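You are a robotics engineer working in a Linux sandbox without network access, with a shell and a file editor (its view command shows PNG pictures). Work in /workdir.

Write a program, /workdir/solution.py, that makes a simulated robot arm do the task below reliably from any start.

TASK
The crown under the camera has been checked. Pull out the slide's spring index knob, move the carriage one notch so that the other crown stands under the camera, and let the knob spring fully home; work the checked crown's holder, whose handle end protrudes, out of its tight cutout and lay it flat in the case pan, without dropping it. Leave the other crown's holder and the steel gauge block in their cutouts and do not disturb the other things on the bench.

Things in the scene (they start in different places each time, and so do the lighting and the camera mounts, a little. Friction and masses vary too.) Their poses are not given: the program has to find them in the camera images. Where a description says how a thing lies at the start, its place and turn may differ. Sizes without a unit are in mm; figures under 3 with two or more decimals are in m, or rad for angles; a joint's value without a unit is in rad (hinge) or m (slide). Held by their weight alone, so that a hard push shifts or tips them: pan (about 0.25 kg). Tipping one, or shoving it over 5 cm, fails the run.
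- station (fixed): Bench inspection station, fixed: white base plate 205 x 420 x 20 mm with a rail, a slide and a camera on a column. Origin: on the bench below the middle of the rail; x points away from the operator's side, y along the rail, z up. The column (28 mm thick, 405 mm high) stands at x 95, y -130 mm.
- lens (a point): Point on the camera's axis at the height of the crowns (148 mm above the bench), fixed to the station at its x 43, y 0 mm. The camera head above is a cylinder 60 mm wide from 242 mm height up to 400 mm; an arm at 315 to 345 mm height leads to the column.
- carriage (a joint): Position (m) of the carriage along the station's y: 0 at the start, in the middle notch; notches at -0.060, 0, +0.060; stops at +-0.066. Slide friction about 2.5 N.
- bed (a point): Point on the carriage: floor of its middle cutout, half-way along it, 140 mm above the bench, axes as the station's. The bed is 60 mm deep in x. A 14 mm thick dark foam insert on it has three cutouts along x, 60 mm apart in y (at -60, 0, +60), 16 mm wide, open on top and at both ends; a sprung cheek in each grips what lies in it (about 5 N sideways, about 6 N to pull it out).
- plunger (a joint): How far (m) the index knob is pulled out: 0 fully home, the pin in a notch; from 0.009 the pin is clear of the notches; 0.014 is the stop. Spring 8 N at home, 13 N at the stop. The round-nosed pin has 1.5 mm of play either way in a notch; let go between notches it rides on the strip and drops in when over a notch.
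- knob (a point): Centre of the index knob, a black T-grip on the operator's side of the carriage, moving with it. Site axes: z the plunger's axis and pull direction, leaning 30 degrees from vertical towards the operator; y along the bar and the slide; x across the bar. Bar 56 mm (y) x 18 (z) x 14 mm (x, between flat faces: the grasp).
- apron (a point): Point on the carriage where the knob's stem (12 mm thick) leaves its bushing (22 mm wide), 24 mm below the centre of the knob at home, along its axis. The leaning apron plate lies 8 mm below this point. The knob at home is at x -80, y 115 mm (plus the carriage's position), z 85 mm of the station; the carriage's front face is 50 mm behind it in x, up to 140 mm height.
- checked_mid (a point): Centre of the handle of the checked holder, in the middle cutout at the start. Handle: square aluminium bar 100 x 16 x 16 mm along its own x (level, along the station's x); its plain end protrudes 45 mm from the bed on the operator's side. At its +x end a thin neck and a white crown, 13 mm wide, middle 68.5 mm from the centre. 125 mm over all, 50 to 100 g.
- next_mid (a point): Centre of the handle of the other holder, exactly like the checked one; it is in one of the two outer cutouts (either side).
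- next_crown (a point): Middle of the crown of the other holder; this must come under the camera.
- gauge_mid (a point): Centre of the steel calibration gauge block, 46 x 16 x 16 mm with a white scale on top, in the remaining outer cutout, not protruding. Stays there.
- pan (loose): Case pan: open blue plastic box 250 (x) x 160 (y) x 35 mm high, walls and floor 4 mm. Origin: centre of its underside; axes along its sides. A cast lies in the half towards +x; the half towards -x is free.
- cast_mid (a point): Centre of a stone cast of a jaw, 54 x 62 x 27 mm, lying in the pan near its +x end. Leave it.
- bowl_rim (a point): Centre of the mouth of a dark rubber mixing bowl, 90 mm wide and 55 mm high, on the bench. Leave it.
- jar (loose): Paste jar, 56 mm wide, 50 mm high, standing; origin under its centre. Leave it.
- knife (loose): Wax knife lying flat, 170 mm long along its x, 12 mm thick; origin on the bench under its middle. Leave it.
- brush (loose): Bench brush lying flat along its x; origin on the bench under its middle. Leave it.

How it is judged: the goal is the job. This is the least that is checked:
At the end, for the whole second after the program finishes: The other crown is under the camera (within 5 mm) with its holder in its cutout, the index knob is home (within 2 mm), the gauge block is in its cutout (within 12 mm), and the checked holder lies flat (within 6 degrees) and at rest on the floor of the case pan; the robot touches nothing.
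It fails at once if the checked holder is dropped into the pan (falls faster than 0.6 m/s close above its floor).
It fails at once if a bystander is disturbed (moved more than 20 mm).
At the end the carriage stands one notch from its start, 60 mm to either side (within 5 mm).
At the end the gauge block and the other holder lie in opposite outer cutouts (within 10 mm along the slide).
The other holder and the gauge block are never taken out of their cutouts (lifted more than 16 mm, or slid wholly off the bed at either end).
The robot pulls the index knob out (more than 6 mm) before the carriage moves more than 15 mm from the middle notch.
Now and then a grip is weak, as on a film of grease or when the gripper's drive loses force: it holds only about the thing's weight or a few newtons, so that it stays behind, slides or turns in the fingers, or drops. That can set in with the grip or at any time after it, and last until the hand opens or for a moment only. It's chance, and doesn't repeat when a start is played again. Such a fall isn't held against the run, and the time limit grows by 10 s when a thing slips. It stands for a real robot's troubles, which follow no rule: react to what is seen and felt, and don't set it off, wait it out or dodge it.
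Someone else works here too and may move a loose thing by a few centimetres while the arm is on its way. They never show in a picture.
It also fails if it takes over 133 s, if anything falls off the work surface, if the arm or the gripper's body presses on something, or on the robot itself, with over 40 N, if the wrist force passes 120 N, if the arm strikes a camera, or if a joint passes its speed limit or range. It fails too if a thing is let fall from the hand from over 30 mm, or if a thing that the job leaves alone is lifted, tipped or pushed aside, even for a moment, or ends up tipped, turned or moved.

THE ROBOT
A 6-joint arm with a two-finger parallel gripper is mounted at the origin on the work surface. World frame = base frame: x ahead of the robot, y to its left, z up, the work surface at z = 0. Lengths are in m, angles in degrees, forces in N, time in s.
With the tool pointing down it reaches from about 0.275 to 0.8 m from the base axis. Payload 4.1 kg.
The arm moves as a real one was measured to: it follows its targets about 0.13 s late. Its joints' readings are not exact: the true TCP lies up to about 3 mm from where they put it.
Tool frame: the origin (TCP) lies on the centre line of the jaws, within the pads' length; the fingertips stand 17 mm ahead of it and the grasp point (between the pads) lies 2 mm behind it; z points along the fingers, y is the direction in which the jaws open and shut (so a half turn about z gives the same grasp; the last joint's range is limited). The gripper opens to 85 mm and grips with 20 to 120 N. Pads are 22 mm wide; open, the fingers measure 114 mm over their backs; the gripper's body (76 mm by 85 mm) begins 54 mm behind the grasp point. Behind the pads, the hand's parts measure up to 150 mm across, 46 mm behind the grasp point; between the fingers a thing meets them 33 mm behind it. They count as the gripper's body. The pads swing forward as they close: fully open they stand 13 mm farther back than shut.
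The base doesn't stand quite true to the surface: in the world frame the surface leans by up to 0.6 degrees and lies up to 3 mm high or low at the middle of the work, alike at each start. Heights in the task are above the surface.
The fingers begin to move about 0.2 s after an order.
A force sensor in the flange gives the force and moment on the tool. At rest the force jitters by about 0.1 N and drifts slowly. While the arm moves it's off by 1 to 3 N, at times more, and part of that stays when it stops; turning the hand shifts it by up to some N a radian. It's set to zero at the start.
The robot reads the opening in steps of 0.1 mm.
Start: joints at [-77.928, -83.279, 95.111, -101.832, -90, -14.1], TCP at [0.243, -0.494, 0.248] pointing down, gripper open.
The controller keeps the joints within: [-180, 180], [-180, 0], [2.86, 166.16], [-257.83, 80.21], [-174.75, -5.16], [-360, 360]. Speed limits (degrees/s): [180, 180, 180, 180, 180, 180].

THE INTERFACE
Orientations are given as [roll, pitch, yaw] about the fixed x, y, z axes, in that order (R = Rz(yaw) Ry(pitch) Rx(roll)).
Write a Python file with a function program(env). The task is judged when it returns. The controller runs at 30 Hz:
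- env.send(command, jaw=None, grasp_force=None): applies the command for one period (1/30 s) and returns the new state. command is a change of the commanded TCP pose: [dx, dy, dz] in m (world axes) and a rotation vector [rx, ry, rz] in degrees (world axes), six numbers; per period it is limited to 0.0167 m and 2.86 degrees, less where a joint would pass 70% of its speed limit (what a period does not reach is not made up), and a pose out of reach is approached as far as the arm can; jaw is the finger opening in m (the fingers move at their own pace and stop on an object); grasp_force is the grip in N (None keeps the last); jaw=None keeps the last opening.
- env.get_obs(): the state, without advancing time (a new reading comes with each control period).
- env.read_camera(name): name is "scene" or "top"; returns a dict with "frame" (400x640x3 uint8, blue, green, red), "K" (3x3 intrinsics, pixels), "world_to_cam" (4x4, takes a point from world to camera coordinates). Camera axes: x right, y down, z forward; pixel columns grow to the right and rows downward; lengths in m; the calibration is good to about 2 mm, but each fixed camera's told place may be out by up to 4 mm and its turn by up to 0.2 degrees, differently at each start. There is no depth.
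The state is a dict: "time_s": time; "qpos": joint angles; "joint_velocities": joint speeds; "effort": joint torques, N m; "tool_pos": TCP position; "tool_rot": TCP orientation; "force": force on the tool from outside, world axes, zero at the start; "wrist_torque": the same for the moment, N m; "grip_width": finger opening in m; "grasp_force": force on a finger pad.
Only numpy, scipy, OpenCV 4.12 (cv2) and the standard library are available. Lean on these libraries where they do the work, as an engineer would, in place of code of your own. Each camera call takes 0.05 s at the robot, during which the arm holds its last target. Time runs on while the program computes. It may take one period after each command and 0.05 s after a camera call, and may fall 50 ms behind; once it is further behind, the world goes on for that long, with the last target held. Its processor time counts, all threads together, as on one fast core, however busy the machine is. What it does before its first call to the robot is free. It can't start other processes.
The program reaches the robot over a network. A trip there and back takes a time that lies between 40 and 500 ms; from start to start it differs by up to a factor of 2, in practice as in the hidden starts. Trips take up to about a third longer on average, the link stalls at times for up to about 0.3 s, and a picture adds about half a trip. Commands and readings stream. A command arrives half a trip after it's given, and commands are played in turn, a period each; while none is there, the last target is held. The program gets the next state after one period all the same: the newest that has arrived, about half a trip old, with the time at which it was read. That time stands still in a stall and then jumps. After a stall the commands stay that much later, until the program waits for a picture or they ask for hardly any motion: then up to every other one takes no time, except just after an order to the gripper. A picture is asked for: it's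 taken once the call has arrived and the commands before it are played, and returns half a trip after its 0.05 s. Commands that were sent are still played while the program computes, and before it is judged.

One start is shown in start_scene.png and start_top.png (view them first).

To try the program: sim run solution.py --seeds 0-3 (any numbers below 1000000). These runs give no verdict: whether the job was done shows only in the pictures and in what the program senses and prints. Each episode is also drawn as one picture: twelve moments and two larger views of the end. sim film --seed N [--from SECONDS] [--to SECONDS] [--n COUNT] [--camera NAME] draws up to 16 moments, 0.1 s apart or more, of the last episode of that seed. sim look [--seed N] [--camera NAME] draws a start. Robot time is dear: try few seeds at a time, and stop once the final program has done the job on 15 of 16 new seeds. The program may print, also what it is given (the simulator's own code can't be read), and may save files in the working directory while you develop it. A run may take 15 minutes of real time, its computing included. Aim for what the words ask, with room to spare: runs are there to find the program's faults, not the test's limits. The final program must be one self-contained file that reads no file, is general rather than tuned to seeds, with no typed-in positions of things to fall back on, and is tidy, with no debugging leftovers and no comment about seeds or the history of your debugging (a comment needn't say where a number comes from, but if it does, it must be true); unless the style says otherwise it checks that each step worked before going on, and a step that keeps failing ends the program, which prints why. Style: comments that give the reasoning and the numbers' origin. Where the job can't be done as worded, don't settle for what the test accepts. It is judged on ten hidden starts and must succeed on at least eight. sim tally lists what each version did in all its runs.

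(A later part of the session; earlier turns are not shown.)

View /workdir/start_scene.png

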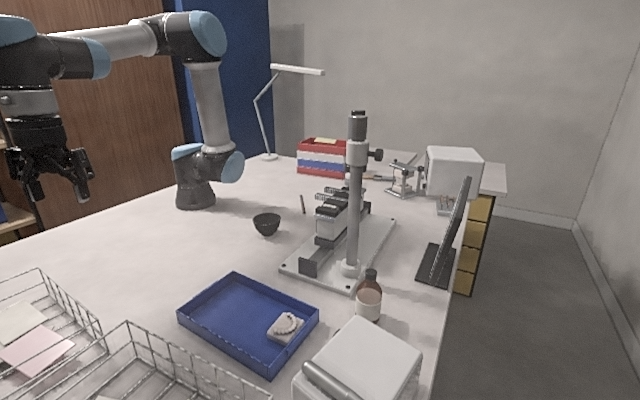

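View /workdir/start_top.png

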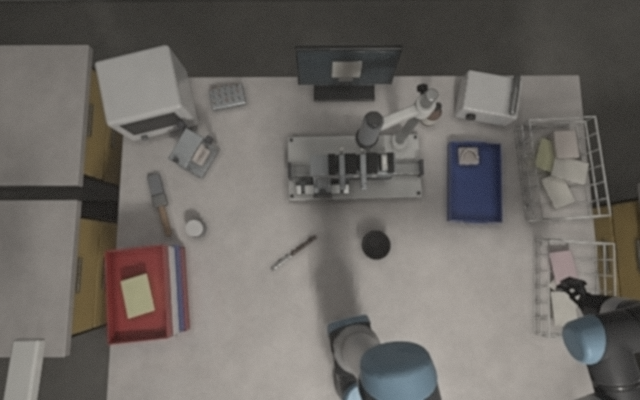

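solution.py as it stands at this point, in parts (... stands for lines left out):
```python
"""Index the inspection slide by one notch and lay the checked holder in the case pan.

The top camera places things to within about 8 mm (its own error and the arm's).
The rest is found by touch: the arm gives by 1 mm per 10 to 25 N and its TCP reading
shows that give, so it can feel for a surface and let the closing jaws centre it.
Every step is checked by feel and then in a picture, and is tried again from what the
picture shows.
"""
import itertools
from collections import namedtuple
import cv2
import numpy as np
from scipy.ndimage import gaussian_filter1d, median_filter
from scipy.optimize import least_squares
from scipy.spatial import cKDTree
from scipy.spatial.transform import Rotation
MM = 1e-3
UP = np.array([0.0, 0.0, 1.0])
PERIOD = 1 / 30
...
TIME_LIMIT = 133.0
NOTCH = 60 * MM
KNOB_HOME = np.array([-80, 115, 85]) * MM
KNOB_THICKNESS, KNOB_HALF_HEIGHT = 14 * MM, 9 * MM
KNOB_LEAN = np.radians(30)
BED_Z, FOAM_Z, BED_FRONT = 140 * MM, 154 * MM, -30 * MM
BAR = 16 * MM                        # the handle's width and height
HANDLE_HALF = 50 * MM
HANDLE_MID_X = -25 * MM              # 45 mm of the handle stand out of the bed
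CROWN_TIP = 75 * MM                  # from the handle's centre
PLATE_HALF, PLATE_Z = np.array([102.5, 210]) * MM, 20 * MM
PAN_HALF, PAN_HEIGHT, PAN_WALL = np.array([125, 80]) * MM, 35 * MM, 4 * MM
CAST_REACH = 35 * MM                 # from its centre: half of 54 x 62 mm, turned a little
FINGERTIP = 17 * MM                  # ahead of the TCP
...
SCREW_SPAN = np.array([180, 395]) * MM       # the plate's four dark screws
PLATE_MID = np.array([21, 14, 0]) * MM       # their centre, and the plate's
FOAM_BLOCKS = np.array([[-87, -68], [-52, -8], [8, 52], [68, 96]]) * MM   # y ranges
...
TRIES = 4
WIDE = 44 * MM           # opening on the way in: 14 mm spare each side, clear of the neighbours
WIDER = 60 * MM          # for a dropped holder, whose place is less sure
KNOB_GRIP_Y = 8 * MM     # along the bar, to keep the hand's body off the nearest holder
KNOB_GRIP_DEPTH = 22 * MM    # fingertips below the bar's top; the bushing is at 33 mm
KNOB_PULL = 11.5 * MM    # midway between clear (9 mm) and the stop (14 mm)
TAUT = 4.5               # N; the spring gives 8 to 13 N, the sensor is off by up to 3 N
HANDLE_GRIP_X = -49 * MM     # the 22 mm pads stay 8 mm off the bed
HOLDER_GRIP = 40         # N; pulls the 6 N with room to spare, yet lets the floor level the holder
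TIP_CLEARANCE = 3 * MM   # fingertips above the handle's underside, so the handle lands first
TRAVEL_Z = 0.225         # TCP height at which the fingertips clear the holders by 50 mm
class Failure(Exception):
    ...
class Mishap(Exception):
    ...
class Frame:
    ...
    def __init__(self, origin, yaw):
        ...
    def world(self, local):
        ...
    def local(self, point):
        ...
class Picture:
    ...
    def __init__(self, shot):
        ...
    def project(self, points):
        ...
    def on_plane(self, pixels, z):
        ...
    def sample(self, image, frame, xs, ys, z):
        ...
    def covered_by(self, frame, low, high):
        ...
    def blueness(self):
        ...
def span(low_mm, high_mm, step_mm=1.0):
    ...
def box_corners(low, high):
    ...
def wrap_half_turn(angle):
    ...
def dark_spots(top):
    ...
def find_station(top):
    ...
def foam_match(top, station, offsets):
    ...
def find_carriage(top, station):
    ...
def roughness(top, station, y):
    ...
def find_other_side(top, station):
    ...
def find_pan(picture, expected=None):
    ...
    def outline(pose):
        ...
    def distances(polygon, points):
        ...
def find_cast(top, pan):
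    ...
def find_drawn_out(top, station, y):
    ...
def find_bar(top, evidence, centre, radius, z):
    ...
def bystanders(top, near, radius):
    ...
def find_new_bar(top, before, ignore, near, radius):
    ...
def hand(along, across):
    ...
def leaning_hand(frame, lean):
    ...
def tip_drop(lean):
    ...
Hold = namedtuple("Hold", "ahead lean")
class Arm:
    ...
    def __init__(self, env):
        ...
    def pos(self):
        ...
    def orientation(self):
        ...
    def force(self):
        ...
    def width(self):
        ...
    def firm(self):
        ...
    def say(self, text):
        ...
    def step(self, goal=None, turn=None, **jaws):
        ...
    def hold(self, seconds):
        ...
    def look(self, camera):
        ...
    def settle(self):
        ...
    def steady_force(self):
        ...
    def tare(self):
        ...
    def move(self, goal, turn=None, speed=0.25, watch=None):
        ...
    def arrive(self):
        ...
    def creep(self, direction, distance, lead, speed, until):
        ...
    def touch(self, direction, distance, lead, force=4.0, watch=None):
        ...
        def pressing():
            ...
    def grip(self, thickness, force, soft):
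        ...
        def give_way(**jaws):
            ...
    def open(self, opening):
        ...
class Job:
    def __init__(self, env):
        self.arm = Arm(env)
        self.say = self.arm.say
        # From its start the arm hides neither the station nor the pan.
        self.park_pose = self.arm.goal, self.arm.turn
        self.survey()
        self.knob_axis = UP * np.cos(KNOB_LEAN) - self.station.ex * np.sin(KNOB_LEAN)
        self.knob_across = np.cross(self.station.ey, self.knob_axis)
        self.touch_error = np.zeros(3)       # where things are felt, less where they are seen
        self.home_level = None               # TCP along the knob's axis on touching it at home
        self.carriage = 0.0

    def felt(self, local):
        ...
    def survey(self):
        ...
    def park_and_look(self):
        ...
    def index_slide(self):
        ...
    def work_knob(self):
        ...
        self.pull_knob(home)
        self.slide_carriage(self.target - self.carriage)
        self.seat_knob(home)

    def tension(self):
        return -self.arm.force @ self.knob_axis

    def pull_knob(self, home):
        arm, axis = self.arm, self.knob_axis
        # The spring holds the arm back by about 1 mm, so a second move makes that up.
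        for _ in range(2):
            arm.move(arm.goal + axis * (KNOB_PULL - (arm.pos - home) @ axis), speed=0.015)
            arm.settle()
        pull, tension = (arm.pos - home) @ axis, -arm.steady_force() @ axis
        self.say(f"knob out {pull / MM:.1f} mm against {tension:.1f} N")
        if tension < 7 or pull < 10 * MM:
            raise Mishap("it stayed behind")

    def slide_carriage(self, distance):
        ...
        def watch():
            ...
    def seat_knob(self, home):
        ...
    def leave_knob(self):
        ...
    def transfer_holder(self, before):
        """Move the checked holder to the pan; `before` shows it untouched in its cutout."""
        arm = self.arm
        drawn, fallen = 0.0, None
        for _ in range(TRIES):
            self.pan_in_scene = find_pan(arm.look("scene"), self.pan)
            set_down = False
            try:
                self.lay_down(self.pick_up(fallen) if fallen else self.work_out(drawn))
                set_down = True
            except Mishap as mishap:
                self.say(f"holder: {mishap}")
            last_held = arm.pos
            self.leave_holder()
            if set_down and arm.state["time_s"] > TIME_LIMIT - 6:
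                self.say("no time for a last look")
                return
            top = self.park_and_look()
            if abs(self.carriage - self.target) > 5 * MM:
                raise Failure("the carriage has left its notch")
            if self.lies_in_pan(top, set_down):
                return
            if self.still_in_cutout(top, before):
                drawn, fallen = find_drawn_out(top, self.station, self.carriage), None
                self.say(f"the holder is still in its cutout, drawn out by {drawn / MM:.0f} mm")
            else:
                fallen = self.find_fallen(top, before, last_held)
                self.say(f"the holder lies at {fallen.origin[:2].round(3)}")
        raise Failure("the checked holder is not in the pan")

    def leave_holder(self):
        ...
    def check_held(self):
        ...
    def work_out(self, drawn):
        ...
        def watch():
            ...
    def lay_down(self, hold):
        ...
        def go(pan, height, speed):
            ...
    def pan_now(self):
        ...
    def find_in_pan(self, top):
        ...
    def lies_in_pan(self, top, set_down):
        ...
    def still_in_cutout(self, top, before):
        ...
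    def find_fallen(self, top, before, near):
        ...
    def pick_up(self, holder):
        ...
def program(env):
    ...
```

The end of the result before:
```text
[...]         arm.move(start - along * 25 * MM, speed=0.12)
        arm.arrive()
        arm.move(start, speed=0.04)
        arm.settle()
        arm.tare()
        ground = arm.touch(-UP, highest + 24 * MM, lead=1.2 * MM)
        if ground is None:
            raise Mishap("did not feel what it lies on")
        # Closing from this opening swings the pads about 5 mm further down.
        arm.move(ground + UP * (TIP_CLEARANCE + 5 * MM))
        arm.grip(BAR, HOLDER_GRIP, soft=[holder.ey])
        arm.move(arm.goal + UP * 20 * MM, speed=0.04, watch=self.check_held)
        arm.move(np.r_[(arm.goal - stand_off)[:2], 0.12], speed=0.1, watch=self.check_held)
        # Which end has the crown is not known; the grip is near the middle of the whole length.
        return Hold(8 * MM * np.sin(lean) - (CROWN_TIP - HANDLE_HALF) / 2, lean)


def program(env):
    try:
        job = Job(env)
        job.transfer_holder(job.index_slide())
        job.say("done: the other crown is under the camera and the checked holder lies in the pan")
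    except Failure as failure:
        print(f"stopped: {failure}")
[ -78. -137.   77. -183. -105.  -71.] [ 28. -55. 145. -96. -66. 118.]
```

```bash
cd /workdir; python3 - <<'E'
s=open('solution.py').read()
def rep(a,b,n=1):
    global s
    assert s.count(a)==n,(a,s.count(a)); s=s.replace(a,b)
rep("TIME_LIMIT - 6:","TIME_LIMIT - 8:       # parking takes about 5 s")
rep("1 mm per 10 to 25 N","1 mm per 10 to 30 N")
rep("        self.carriage = 0.0\n","        self.carriage = 0.0\n        self.pan_in_scene = None             # the pan as the scene camera saw it, arm parked\n")
rep("        # the pan's floor" if 0 else "    def pull_knob(self, home):\n","    def pull_knob(self, home):\n        \"\"\"Pull the pin clear; `home` is the TCP's place with the gripped knob at home.\"\"\"\n")
rep("        if tension < 7 or pull < 10 * MM:\n","        if tension < 7 or pull < 10 * MM:    # that far out, the spring pulls with 12 N\n")
open('solution.py','w').write(s)
E
sed -n 312,615p solution.py; sim run solution.py --seeds 100-107
```

```text
    change[ignore] = np.median(change)
    bar, ridge = find_bar(top, change, near, radius, BAR / 2)
    if ridge < 0.05:
        return None
    # The ridge may be the holder's shadow, which lies along it. The middle of the whole
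    # changed patch is within about 10 mm of the holder's.
    xs, ys = span(-90, 90, 2), span(-30, 30, 2)
    patch = cv2.blur(top.sample(change, bar, xs, ys, BAR / 2), (3, 5)) > 0.06
    _, labels = cv2.connectedComponents(np.uint8(patch))
    i, j = np.nonzero(labels == 1 + np.bincount(labels[patch] - 1, minlength=1).argmax())
    if len(i) < 200:                         # half the handle's own area
        return None
    points = np.array([xs[i], ys[j], 0 * i])
    axis = np.linalg.eigh(np.cov(points))[1][:, 2]
    return Frame(bar.world(points.mean(axis=1)), wrap_half_turn(bar.yaw + np.arctan2(axis[1], axis[0])))


# =============================================================================
# Moving
# =============================================================================
def hand(along, across):
    """The tool's orientation with the fingers along `along` and the jaws along `across`."""
    return Rotation.from_matrix(np.c_[np.cross(across, along), across, along])


def leaning_hand(frame, lean):
    """Jaws along the frame's y, the fingers pointing down and by `lean` towards its x."""
    return hand(frame.ex * np.sin(lean) - UP * np.cos(lean), -frame.ey)


def tip_drop(lean):
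    """How far the lowest corner of the 22 mm wide fingertips is below the TCP."""
    return FINGERTIP * np.cos(lean) + 11 * MM * abs(np.sin(lean))


# How the holder sits in the hand: how far its centre is ahead of the grip, and the hand's lean.
Hold = namedtuple("Hold", "ahead lean")


class Arm:
    """Keeps the commanded pose and turns moves into one command per period.

    A reading shows a command's effect up to about 0.8 s later (the trip and the arm's
    lag). So near things the command is never allowed far ahead of the reading: the force
    is then at most that lead times the arm's stiffness, however the link stalls.
    """

    def __init__(self, env):
        self.env, self.state = env, env.get_obs()
        self.goal, self.turn = self.pos, self.orientation
        self.zero = np.zeros(3)

    @property
    def pos(self):
        return np.array(self.state["tool_pos"])

    @property
    def orientation(self):
        return Rotation.from_euler("xyz", self.state["tool_rot"], degrees=True)

    @property
    def force(self):
        return np.array(self.state["force"]) - self.zero

    @property
    def width(self):
        return self.state["grip_width"]

    @property
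    def firm(self):
        """False when the pads press with clearly less than the least grip, 20 N."""
        return self.state["grasp_force"] > 14

    def say(self, text):
        print(f"{self.state['time_s']:5.1f} s  {text}")

    def step(self, goal=None, turn=None, **jaws):
        goal = self.goal if goal is None else goal
        turn = self.turn if turn is None else turn
        command = np.r_[goal - self.goal, (turn * self.turn.inv()).as_rotvec(degrees=True)]
        self.goal, self.turn = np.array(goal), turn
        self.state = self.env.send(command, **jaws)

    def hold(self, seconds):
        for _ in range(round(seconds / PERIOD)):
            self.step()

    def look(self, camera):
        """Come to rest and take a picture; it is taken only once all commands are played."""
        self.hold(0.2)
        shot = self.env.read_camera(camera)
        self.state = self.env.get_obs()
        return Picture(shot)

    def settle(self):
        """Wait until the readings show the arm at rest after the last command."""
        self.look("scene")

    def steady_force(self):
        """The force at rest, averaged against the jitter."""
        readings = []
        for _ in range(6):
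            self.step()
            readings.append(self.force)
        return np.mean(readings, axis=0)

    def tare(self):
        """Zero the force in free air; turning and moving the hand shift it by some N."""
        self.zero = self.zero + self.steady_force()

    def move(self, goal, turn=None, speed=0.25, watch=None):
        """A straight, smooth move at a mean `speed`; `watch` is called on every reading."""
        start, start_turn = self.goal, self.turn
        swing = np.zeros(3) if turn is None else (turn * start_turn.inv()).as_rotvec()
        # The peak is 1.57 times the mean: 0.39 m/s and 71 degrees/s, inside the limits.
        seconds = max(np.linalg.norm(goal - start) / speed, np.degrees(np.linalg.norm(swing)) / 45, 0.35)
        for share in (1 - np.cos(np.linspace(0, np.pi, int(seconds / PERIOD) + 2)[1:])) / 2:
            self.step(start + share * (goal - start), Rotation.from_rotvec(share * swing) * start_turn)
            if watch:
                watch()

    def arrive(self):
        """Settle in free air, and make up any motion that the controller has clipped."""
        for _ in range(TRIES):
            self.settle()
            goal, turn = self.goal, self.turn
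            if (np.linalg.norm(goal - self.pos) < 1.5 * MM
                    and (turn * self.orientation.inv()).magnitude() < np.radians(0.4)):
                return
            self.settle()
            self.goal, self.turn = self.pos, self.orientation
            self.move(goal, turn, speed=0.1)
        raise Failure("the arm does not reach its target")

    def creep(self, direction, distance, lead, speed, until):
        """Advance until `until()` holds (True) or the reading has come `distance` (False)."""
        start = self.pos
        for _ in range(round((4 + 1.2 * distance / lead) / PERIOD)):
            if until():
                return True
            if (self.pos - start) @ direction >= distance - 0.2 * MM:
                return False
            room = lead - (self.goal - self.pos) @ direction
            self.step(self.goal + direction * np.clip(room, 0, speed * PERIOD))
        raise Mishap("the hand made no headway")

    def touch(self, direction, distance, lead, force=4.0, watch=None):
        """Feel for a surface; returns the TCP position at contact, resting there, or None."""
        def pressing():
            if watch:
                watch()
            return -self.force @ direction > force

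        touched = self.creep(direction, distance, lead, 5 * MM, pressing)
        self.step(self.goal + direction * ((self.pos - self.goal) @ direction))
        return self.pos if touched else None

    def grip(self, thickness, force, soft):
        """Close on a thing, giving way along the directions `soft` so that the jaws centre on it.

        A grip that turns out weak is opened and made again, before anything hangs on it.
        """
        soft = np.array(soft)

        def give_way(**jaws):
            self.step(self.goal + 0.2 * soft.T @ soft @ (self.pos - self.goal), **jaws)
            return np.linalg.norm(soft @ self.force)

        for _ in range(TRIES):
            self.settle()
            self.tare()
            # Quickly to 7 mm each side, then at 4 mm/s each side, pausing while one finger
            # pushes, so that the arm has time to give.
            opening, push = min(self.width, thickness + 14 * MM), 0.0
            for _ in range(round(6 / PERIOD)):
                opening -= 8 * MM * PERIOD * (push < 10)
                push = give_way(jaw=opening, grasp_force=20)
                if opening < thickness - 1 * MM:
                    break
            for _ in range(round(0.8 / PERIOD)):
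                give_way(jaw=0.0, grasp_force=force)
            self.settle()
            for _ in range(round(2 / PERIOD)):
                if give_way() < 6:
                    break
            if abs(self.width - thickness) > 4 * MM:
                raise Mishap(f"the jaws closed to {self.width / MM:.1f} mm, not {thickness / MM:.0f} mm")
            if self.firm:
                return
            self.say(f"the grip is weak ({self.state['grasp_force']:.0f} N): gripping again")
            self.open(thickness + 10 * MM)
        raise Mishap("the grip stays weak")

    def open(self, opening):
        """Open the jaws and wait until they have let go."""
        for _ in range(round(2.5 / PERIOD)):
            self.step(jaw=opening)
            if self.width > opening - 3 * MM:
                return
        raise Failure("the jaws do not open")


# =============================================================================
# The job
# =============================================================================
class Job:
    def __init__(self, env):
        self.arm = Arm(env)
        self.say = self.arm.say
        # From its start the arm hides neither the station nor the pan.
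        self.park_pose = self.arm.goal, self.arm.turn
        self.survey()
        self.knob_axis = UP * np.cos(KNOB_LEAN) - self.station.ex * np.sin(KNOB_LEAN)
        self.knob_across = np.cross(self.station.ey, self.knob_axis)
        self.touch_error = np.zeros(3)       # where things are felt, less where they are seen
        self.home_level = None               # TCP along the knob's axis on touching it at home
        self.carriage = 0.0
        self.pan_in_scene = None             # the pan as the scene camera saw it, arm parked

    def felt(self, local):
        """The place to steer for, for a point in the station's frame."""
        return self.station.world(local) + self.touch_error

    # ---- Looking ------------------------------------------------------------
    def survey(self):
        for _ in range(TRIES):
            top = self.arm.look("top")
            self.station, self.pan = find_station(top), find_pan(top)
            side = self.station and find_other_side(top, self.station)
            if side and self.pan:
                break
        else:
            raise Failure("cannot make out the " + ("other holder" if self.station and self.pan
                                                    else "pan" if self.station else "station"))
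        self.target = -side * NOTCH
        self.carriage_seen_at_start = find_carriage(top, self.station)
        self.cast = find_cast(top, self.pan)
        self.say(f"station at {self.station.origin[:2].round(3)}, turned {np.degrees(self.station.yaw):.1f}"
                 f" degrees; the carriage has to go to {self.target / MM:+.0f} mm")

    def park_and_look(self):
        """Go back to the start, where the cameras have a free view; returns the top picture."""
        self.arm.move(*self.park_pose)
        self.arm.arrive()
        for _ in range(TRIES):
            top = self.arm.look("top")
            carriage, pan = find_carriage(top, self.station), find_pan(top, self.pan)
            if carriage is not None and pan:
                self.carriage = carriage - self.carriage_seen_at_start
                self.pan, self.cast = pan, find_cast(top, pan)
                return top
        raise Failure("cannot make out the carriage and the pan any more")

    # ---- Indexing the slide -------------------------------------------------
    def index_slide(self):
        """Bring the carriage to the target notch with the knob home; returns the last picture."""
        for _ in range(TRIES):
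            home = False
            try:
                self.work_knob()
                home = True
            except Mishap as mishap:
                self.say(f"knob: {mishap}")
            self.leave_knob()
            top = self.park_and_look()
            self.say(f"carriage seen at {self.carriage / MM:+.1f} mm")
            # With the pin felt in a notch, the picture only has to tell which notch.
            if home and abs(self.carriage - self.target) < 5 * MM:
                return top
        raise Failure("the carriage is not locked in the next notch")

    def work_knob(self):
        arm, axis, across = self.arm, self.knob_axis, self.knob_across
        knob = self.felt(KNOB_HOME + [0, self.carriage + KNOB_GRIP_Y, 0])
        on_top = knob + axis * (KNOB_HALF_HEIGHT + FINGERTIP)
        arm.step(jaw=0.0, grasp_force=20)
        arm.move(on_top + axis * 0.14, hand(-axis, -across))

        # Touch the bar's top with shut fingers. The first time this measures its height,
        # unsure by 8 mm; later it tells whether the pin is in or rides 9 mm higher.
        arm.move(on_top + axis * (8 if self.home_level is None else 11) * MM, speed=0.12)
        arm.arrive()
        arm.tare()
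        contact = arm.touch(-axis, 18 * MM, lead=1.1 * MM)      # up to 35 N on the steel
        if contact is None:
            raise Mishap("did not feel its top")
        if self.home_level is None:
            self.home_level = contact @ axis
            self.touch_error += axis * ((contact - on_top) @ axis)
        stands_out = contact @ axis - self.home_level
        if stands_out < 1.5 * MM and abs(self.carriage - self.target) < 5 * MM:
            return

        # Opening draws the pads back, so they come off the bar as they part.
        arm.move(contact + axis * 3 * MM)
        arm.open(WIDE)
        arm.move(contact - axis * KNOB_GRIP_DEPTH, speed=0.035)
        before = arm.goal
        arm.grip(KNOB_THICKNESS, 45, soft=[across, axis])
        self.touch_error += across * ((arm.pos - before) @ across)
        home = arm.pos - axis * stands_out

        self.pull_knob(home)
        self.slide_carriage(self.target - self.carriage)
seed 100: ran (76.48 s, 0.1 s of it while the program computed)
  peaks (forces smoothed over 0.04 s; joint_speed as a share of its limit): {'wrist_N': 24.97, 'joint_speed': 0.52}
  printed:
      0.8 s  station at [0.574 0.141], turned -5.9 degrees; the carriage has to go to -60 mm
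     21.8 s  knob out 11.5 mm against 13.8 N
     28.8 s  knob eased in to 1.7 mm, the spring still pulling with 8.8 N
     35.9 s  carriage seen at -59.5 mm
     49.9 s  holder drawn out to 23 mm against 6.5 N
     58.0 s  holder out, its centre +1 mm from the grip
     69.2 s  holder set down -2.6 mm from the expected height
     74.9 s  done: the other crown is under the camera and the checked holder lies in the pan
seed 101: ran (71.65 s, 0.15 s of it while the program computed)
  peaks (forces smoothed over 0.04 s; joint_speed as a share of its limit): {'wrist_N': 39.23, 'joint_speed': 0.39}
  printed:
      0.7 s  station at [ 0.592 -0.02 ], turned 6.7 degrees; the carriage has to go to -60 mm
     22.8 s  knob out 11.5 mm against 12.5 N
     29.8 s  knob eased in to 1.8 mm, the spring still pulling with 8.5 N
     36.0 s  carriage seen at -59.2 mm
     47.5 s  holder drawn out to 23 mm against 5.5 N
     55.4 s  holder out, its centre -1 mm from the grip
     64.7 s  holder set down -1.4 mm from the expected height
     70.0 s  done: the other crown is under the camera and the checked holder lies in the pan
seed 102: ran (63.75 s, 0.09 s of it while the program computed)
  peaks (forces smoothed over 0.04 s; joint_speed as a share of its limit): {'wrist_N': 33.98, 'joint_speed': 0.54}
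  printed:
      0.5 s  station at [0.535 0.124], turned -0.1 degrees; the carriage has to go to -60 mm
     19.0 s  knob out 11.5 mm against 13.1 N
     24.7 s  knob eased in to 1.8 mm, the spring still pulling with 9.5 N
     30.8 s  carriage seen at -60.0 mm
     41.5 s  holder drawn out to 23 mm against 3.9 N
     48.7 s  holder out, its centre -1 mm from the grip
     57.5 s  holder set down -2.7 mm from the expected height
     62.2 s  done: the other crown is under the camera and the checked holder lies in the pan
seed 103: ran (68.13 s, 0.15 s of it while the program computed)
  peaks (forces smoothed over 0.04 s; joint_speed as a share of its limit): {'wrist_N': 41.98, 'joint_speed': 0.35}
  printed:
      0.7 s  station at [0.667 0.021], turned 12.7 degrees; the carriage has to go to -60 mm
     21.6 s  knob out 11.5 mm against 13.3 N
     28.1 s  knob eased in to 1.8 mm, the spring still pulling with 9.8 N
     34.2 s  carriage seen at -59.0 mm
     45.6 s  holder drawn out to 23 mm against 3.1 N
     53.4 s  holder out, its centre -6 mm from the grip
     61.4 s  holder set down -0.2 mm from the expected height
     66.5 s  done: the other crown is under the camera and the checked holder lies in the pan
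seed 104: ran (71.38 s, 0.15 s of it while the program computed)
  peaks (forces smoothed over 0.04 s; joint_speed as a share of its limit): {'wrist_N': 36.04, 'joint_speed': 0.51}
  printed:
      0.7 s  station at [ 0.554 -0.003], turned -4.0 degrees; the carriage has to go to +60 mm
     23.1 s  knob out 11.5 mm against 13.4 N
     29.6 s  knob eased in to 1.8 mm, the spring still pulling with 9.7 N
     36.1 s  carriage seen at +59.5 mm
     47.5 s  holder drawn out to 23 mm against 6.6 N
     55.3 s  holder out, its centre -1 mm from the grip
     64.7 s  holder set down -0.4 mm from the expected height
     69.8 s  done: the other crown is under the camera and the checked holder lies in the pan
seed 105: ran (69.55 s, 0.17 s of it while the program computed)
  peaks (forces smoothed over 0.04 s; joint_speed as a share of its limit): {'wrist_N': 38.97, 'joint_speed': 0.5}
  printed:
      0.7 s  station at [0.589 0.148], turned 4.5 degrees; the carriage has to go to +60 mm
     20.4 s  knob out 11.5 mm against 13.5 N
     26.8 s  knob eased in to 1.6 mm, the spring still pulling with 9.0 N
     33.7 s  carriage seen at +59.8 mm
     45.4 s  holder drawn out to 22 mm against 4.3 N
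     52.9 s  holder out, its centre -7 mm from the grip
     62.7 s  holder set down -2.9 mm from the expected height
     67.9 s  done: the other crown is under the camera and the checked holder lies in the pan
seed 106: ran (64.25 s, 0.16 s of it while the program computed)
  peaks (forces smoothed over 0.04 s; joint_speed as a share of its limit): {'wrist_N': 31.2, 'joint_speed': 0.43}
  printed:
      0.6 s  station at [0.652 0.086], turned 3.6 degrees; the carriage has to go to -60 mm
     18.8 s  knob out 11.5 mm against 13.5 N
     24.9 s  knob eased in to 1.8 mm, the spring still pulling with 9.7 N
     30.9 s  carriage seen at -59.8 mm
     42.1 s  holder drawn out to 23 mm against 9.5 N
     49.4 s  holder out, its centre +1 mm from the grip
     57.6 s  holder set down -2.0 mm from the expected height
     62.7 s  done: the other crown is under the camera and the checked holder lies in the pan
seed 107: ran (68.97 s, 0.11 s of it while the program computed)
  peaks (forces smoothed over 0.04 s; joint_speed as a share of its limit): {'wrist_N': 34.48, 'joint_speed': 0.41}
  printed:
      0.5 s  station at [0.628 0.005], turned 9.8 degrees; the carriage has to go to +60 mm
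     20.4 s  knob out 11.5 mm against 13.8 N
     26.5 s  knob eased in to 1.8 mm, the spring still pulling with 9.5 N
     32.7 s  carriage seen at +59.5 mm
     45.2 s  holder drawn out to 23 mm against 7.5 N
     52.8 s  holder out, its centre -3 mm from the grip
     62.3 s  holder set down -2.5 mm from the expected height
     67.4 s  done: the other crown is under the camera and the checked holder lies in the pan
seed 100 drawn, picture: /workdir/pics/film_66_100.png
seed 101 drawn, picture: /workdir/pics/film_66_101.png
seed 102 drawn, picture: /workdir/pics/film_66_102.png
seed 103 drawn, picture: /workdir/pics/film_66_103.png
seed 104 drawn, picture: /workdir/pics/film_66_104.png
seed 105 drawn, picture: /workdir/pics/film_66_105.png
seed 106 drawn, picture: /workdir/pics/film_66_106.png
seed 107 drawn, picture: /workdir/pics/film_66_107.png
8 run
```

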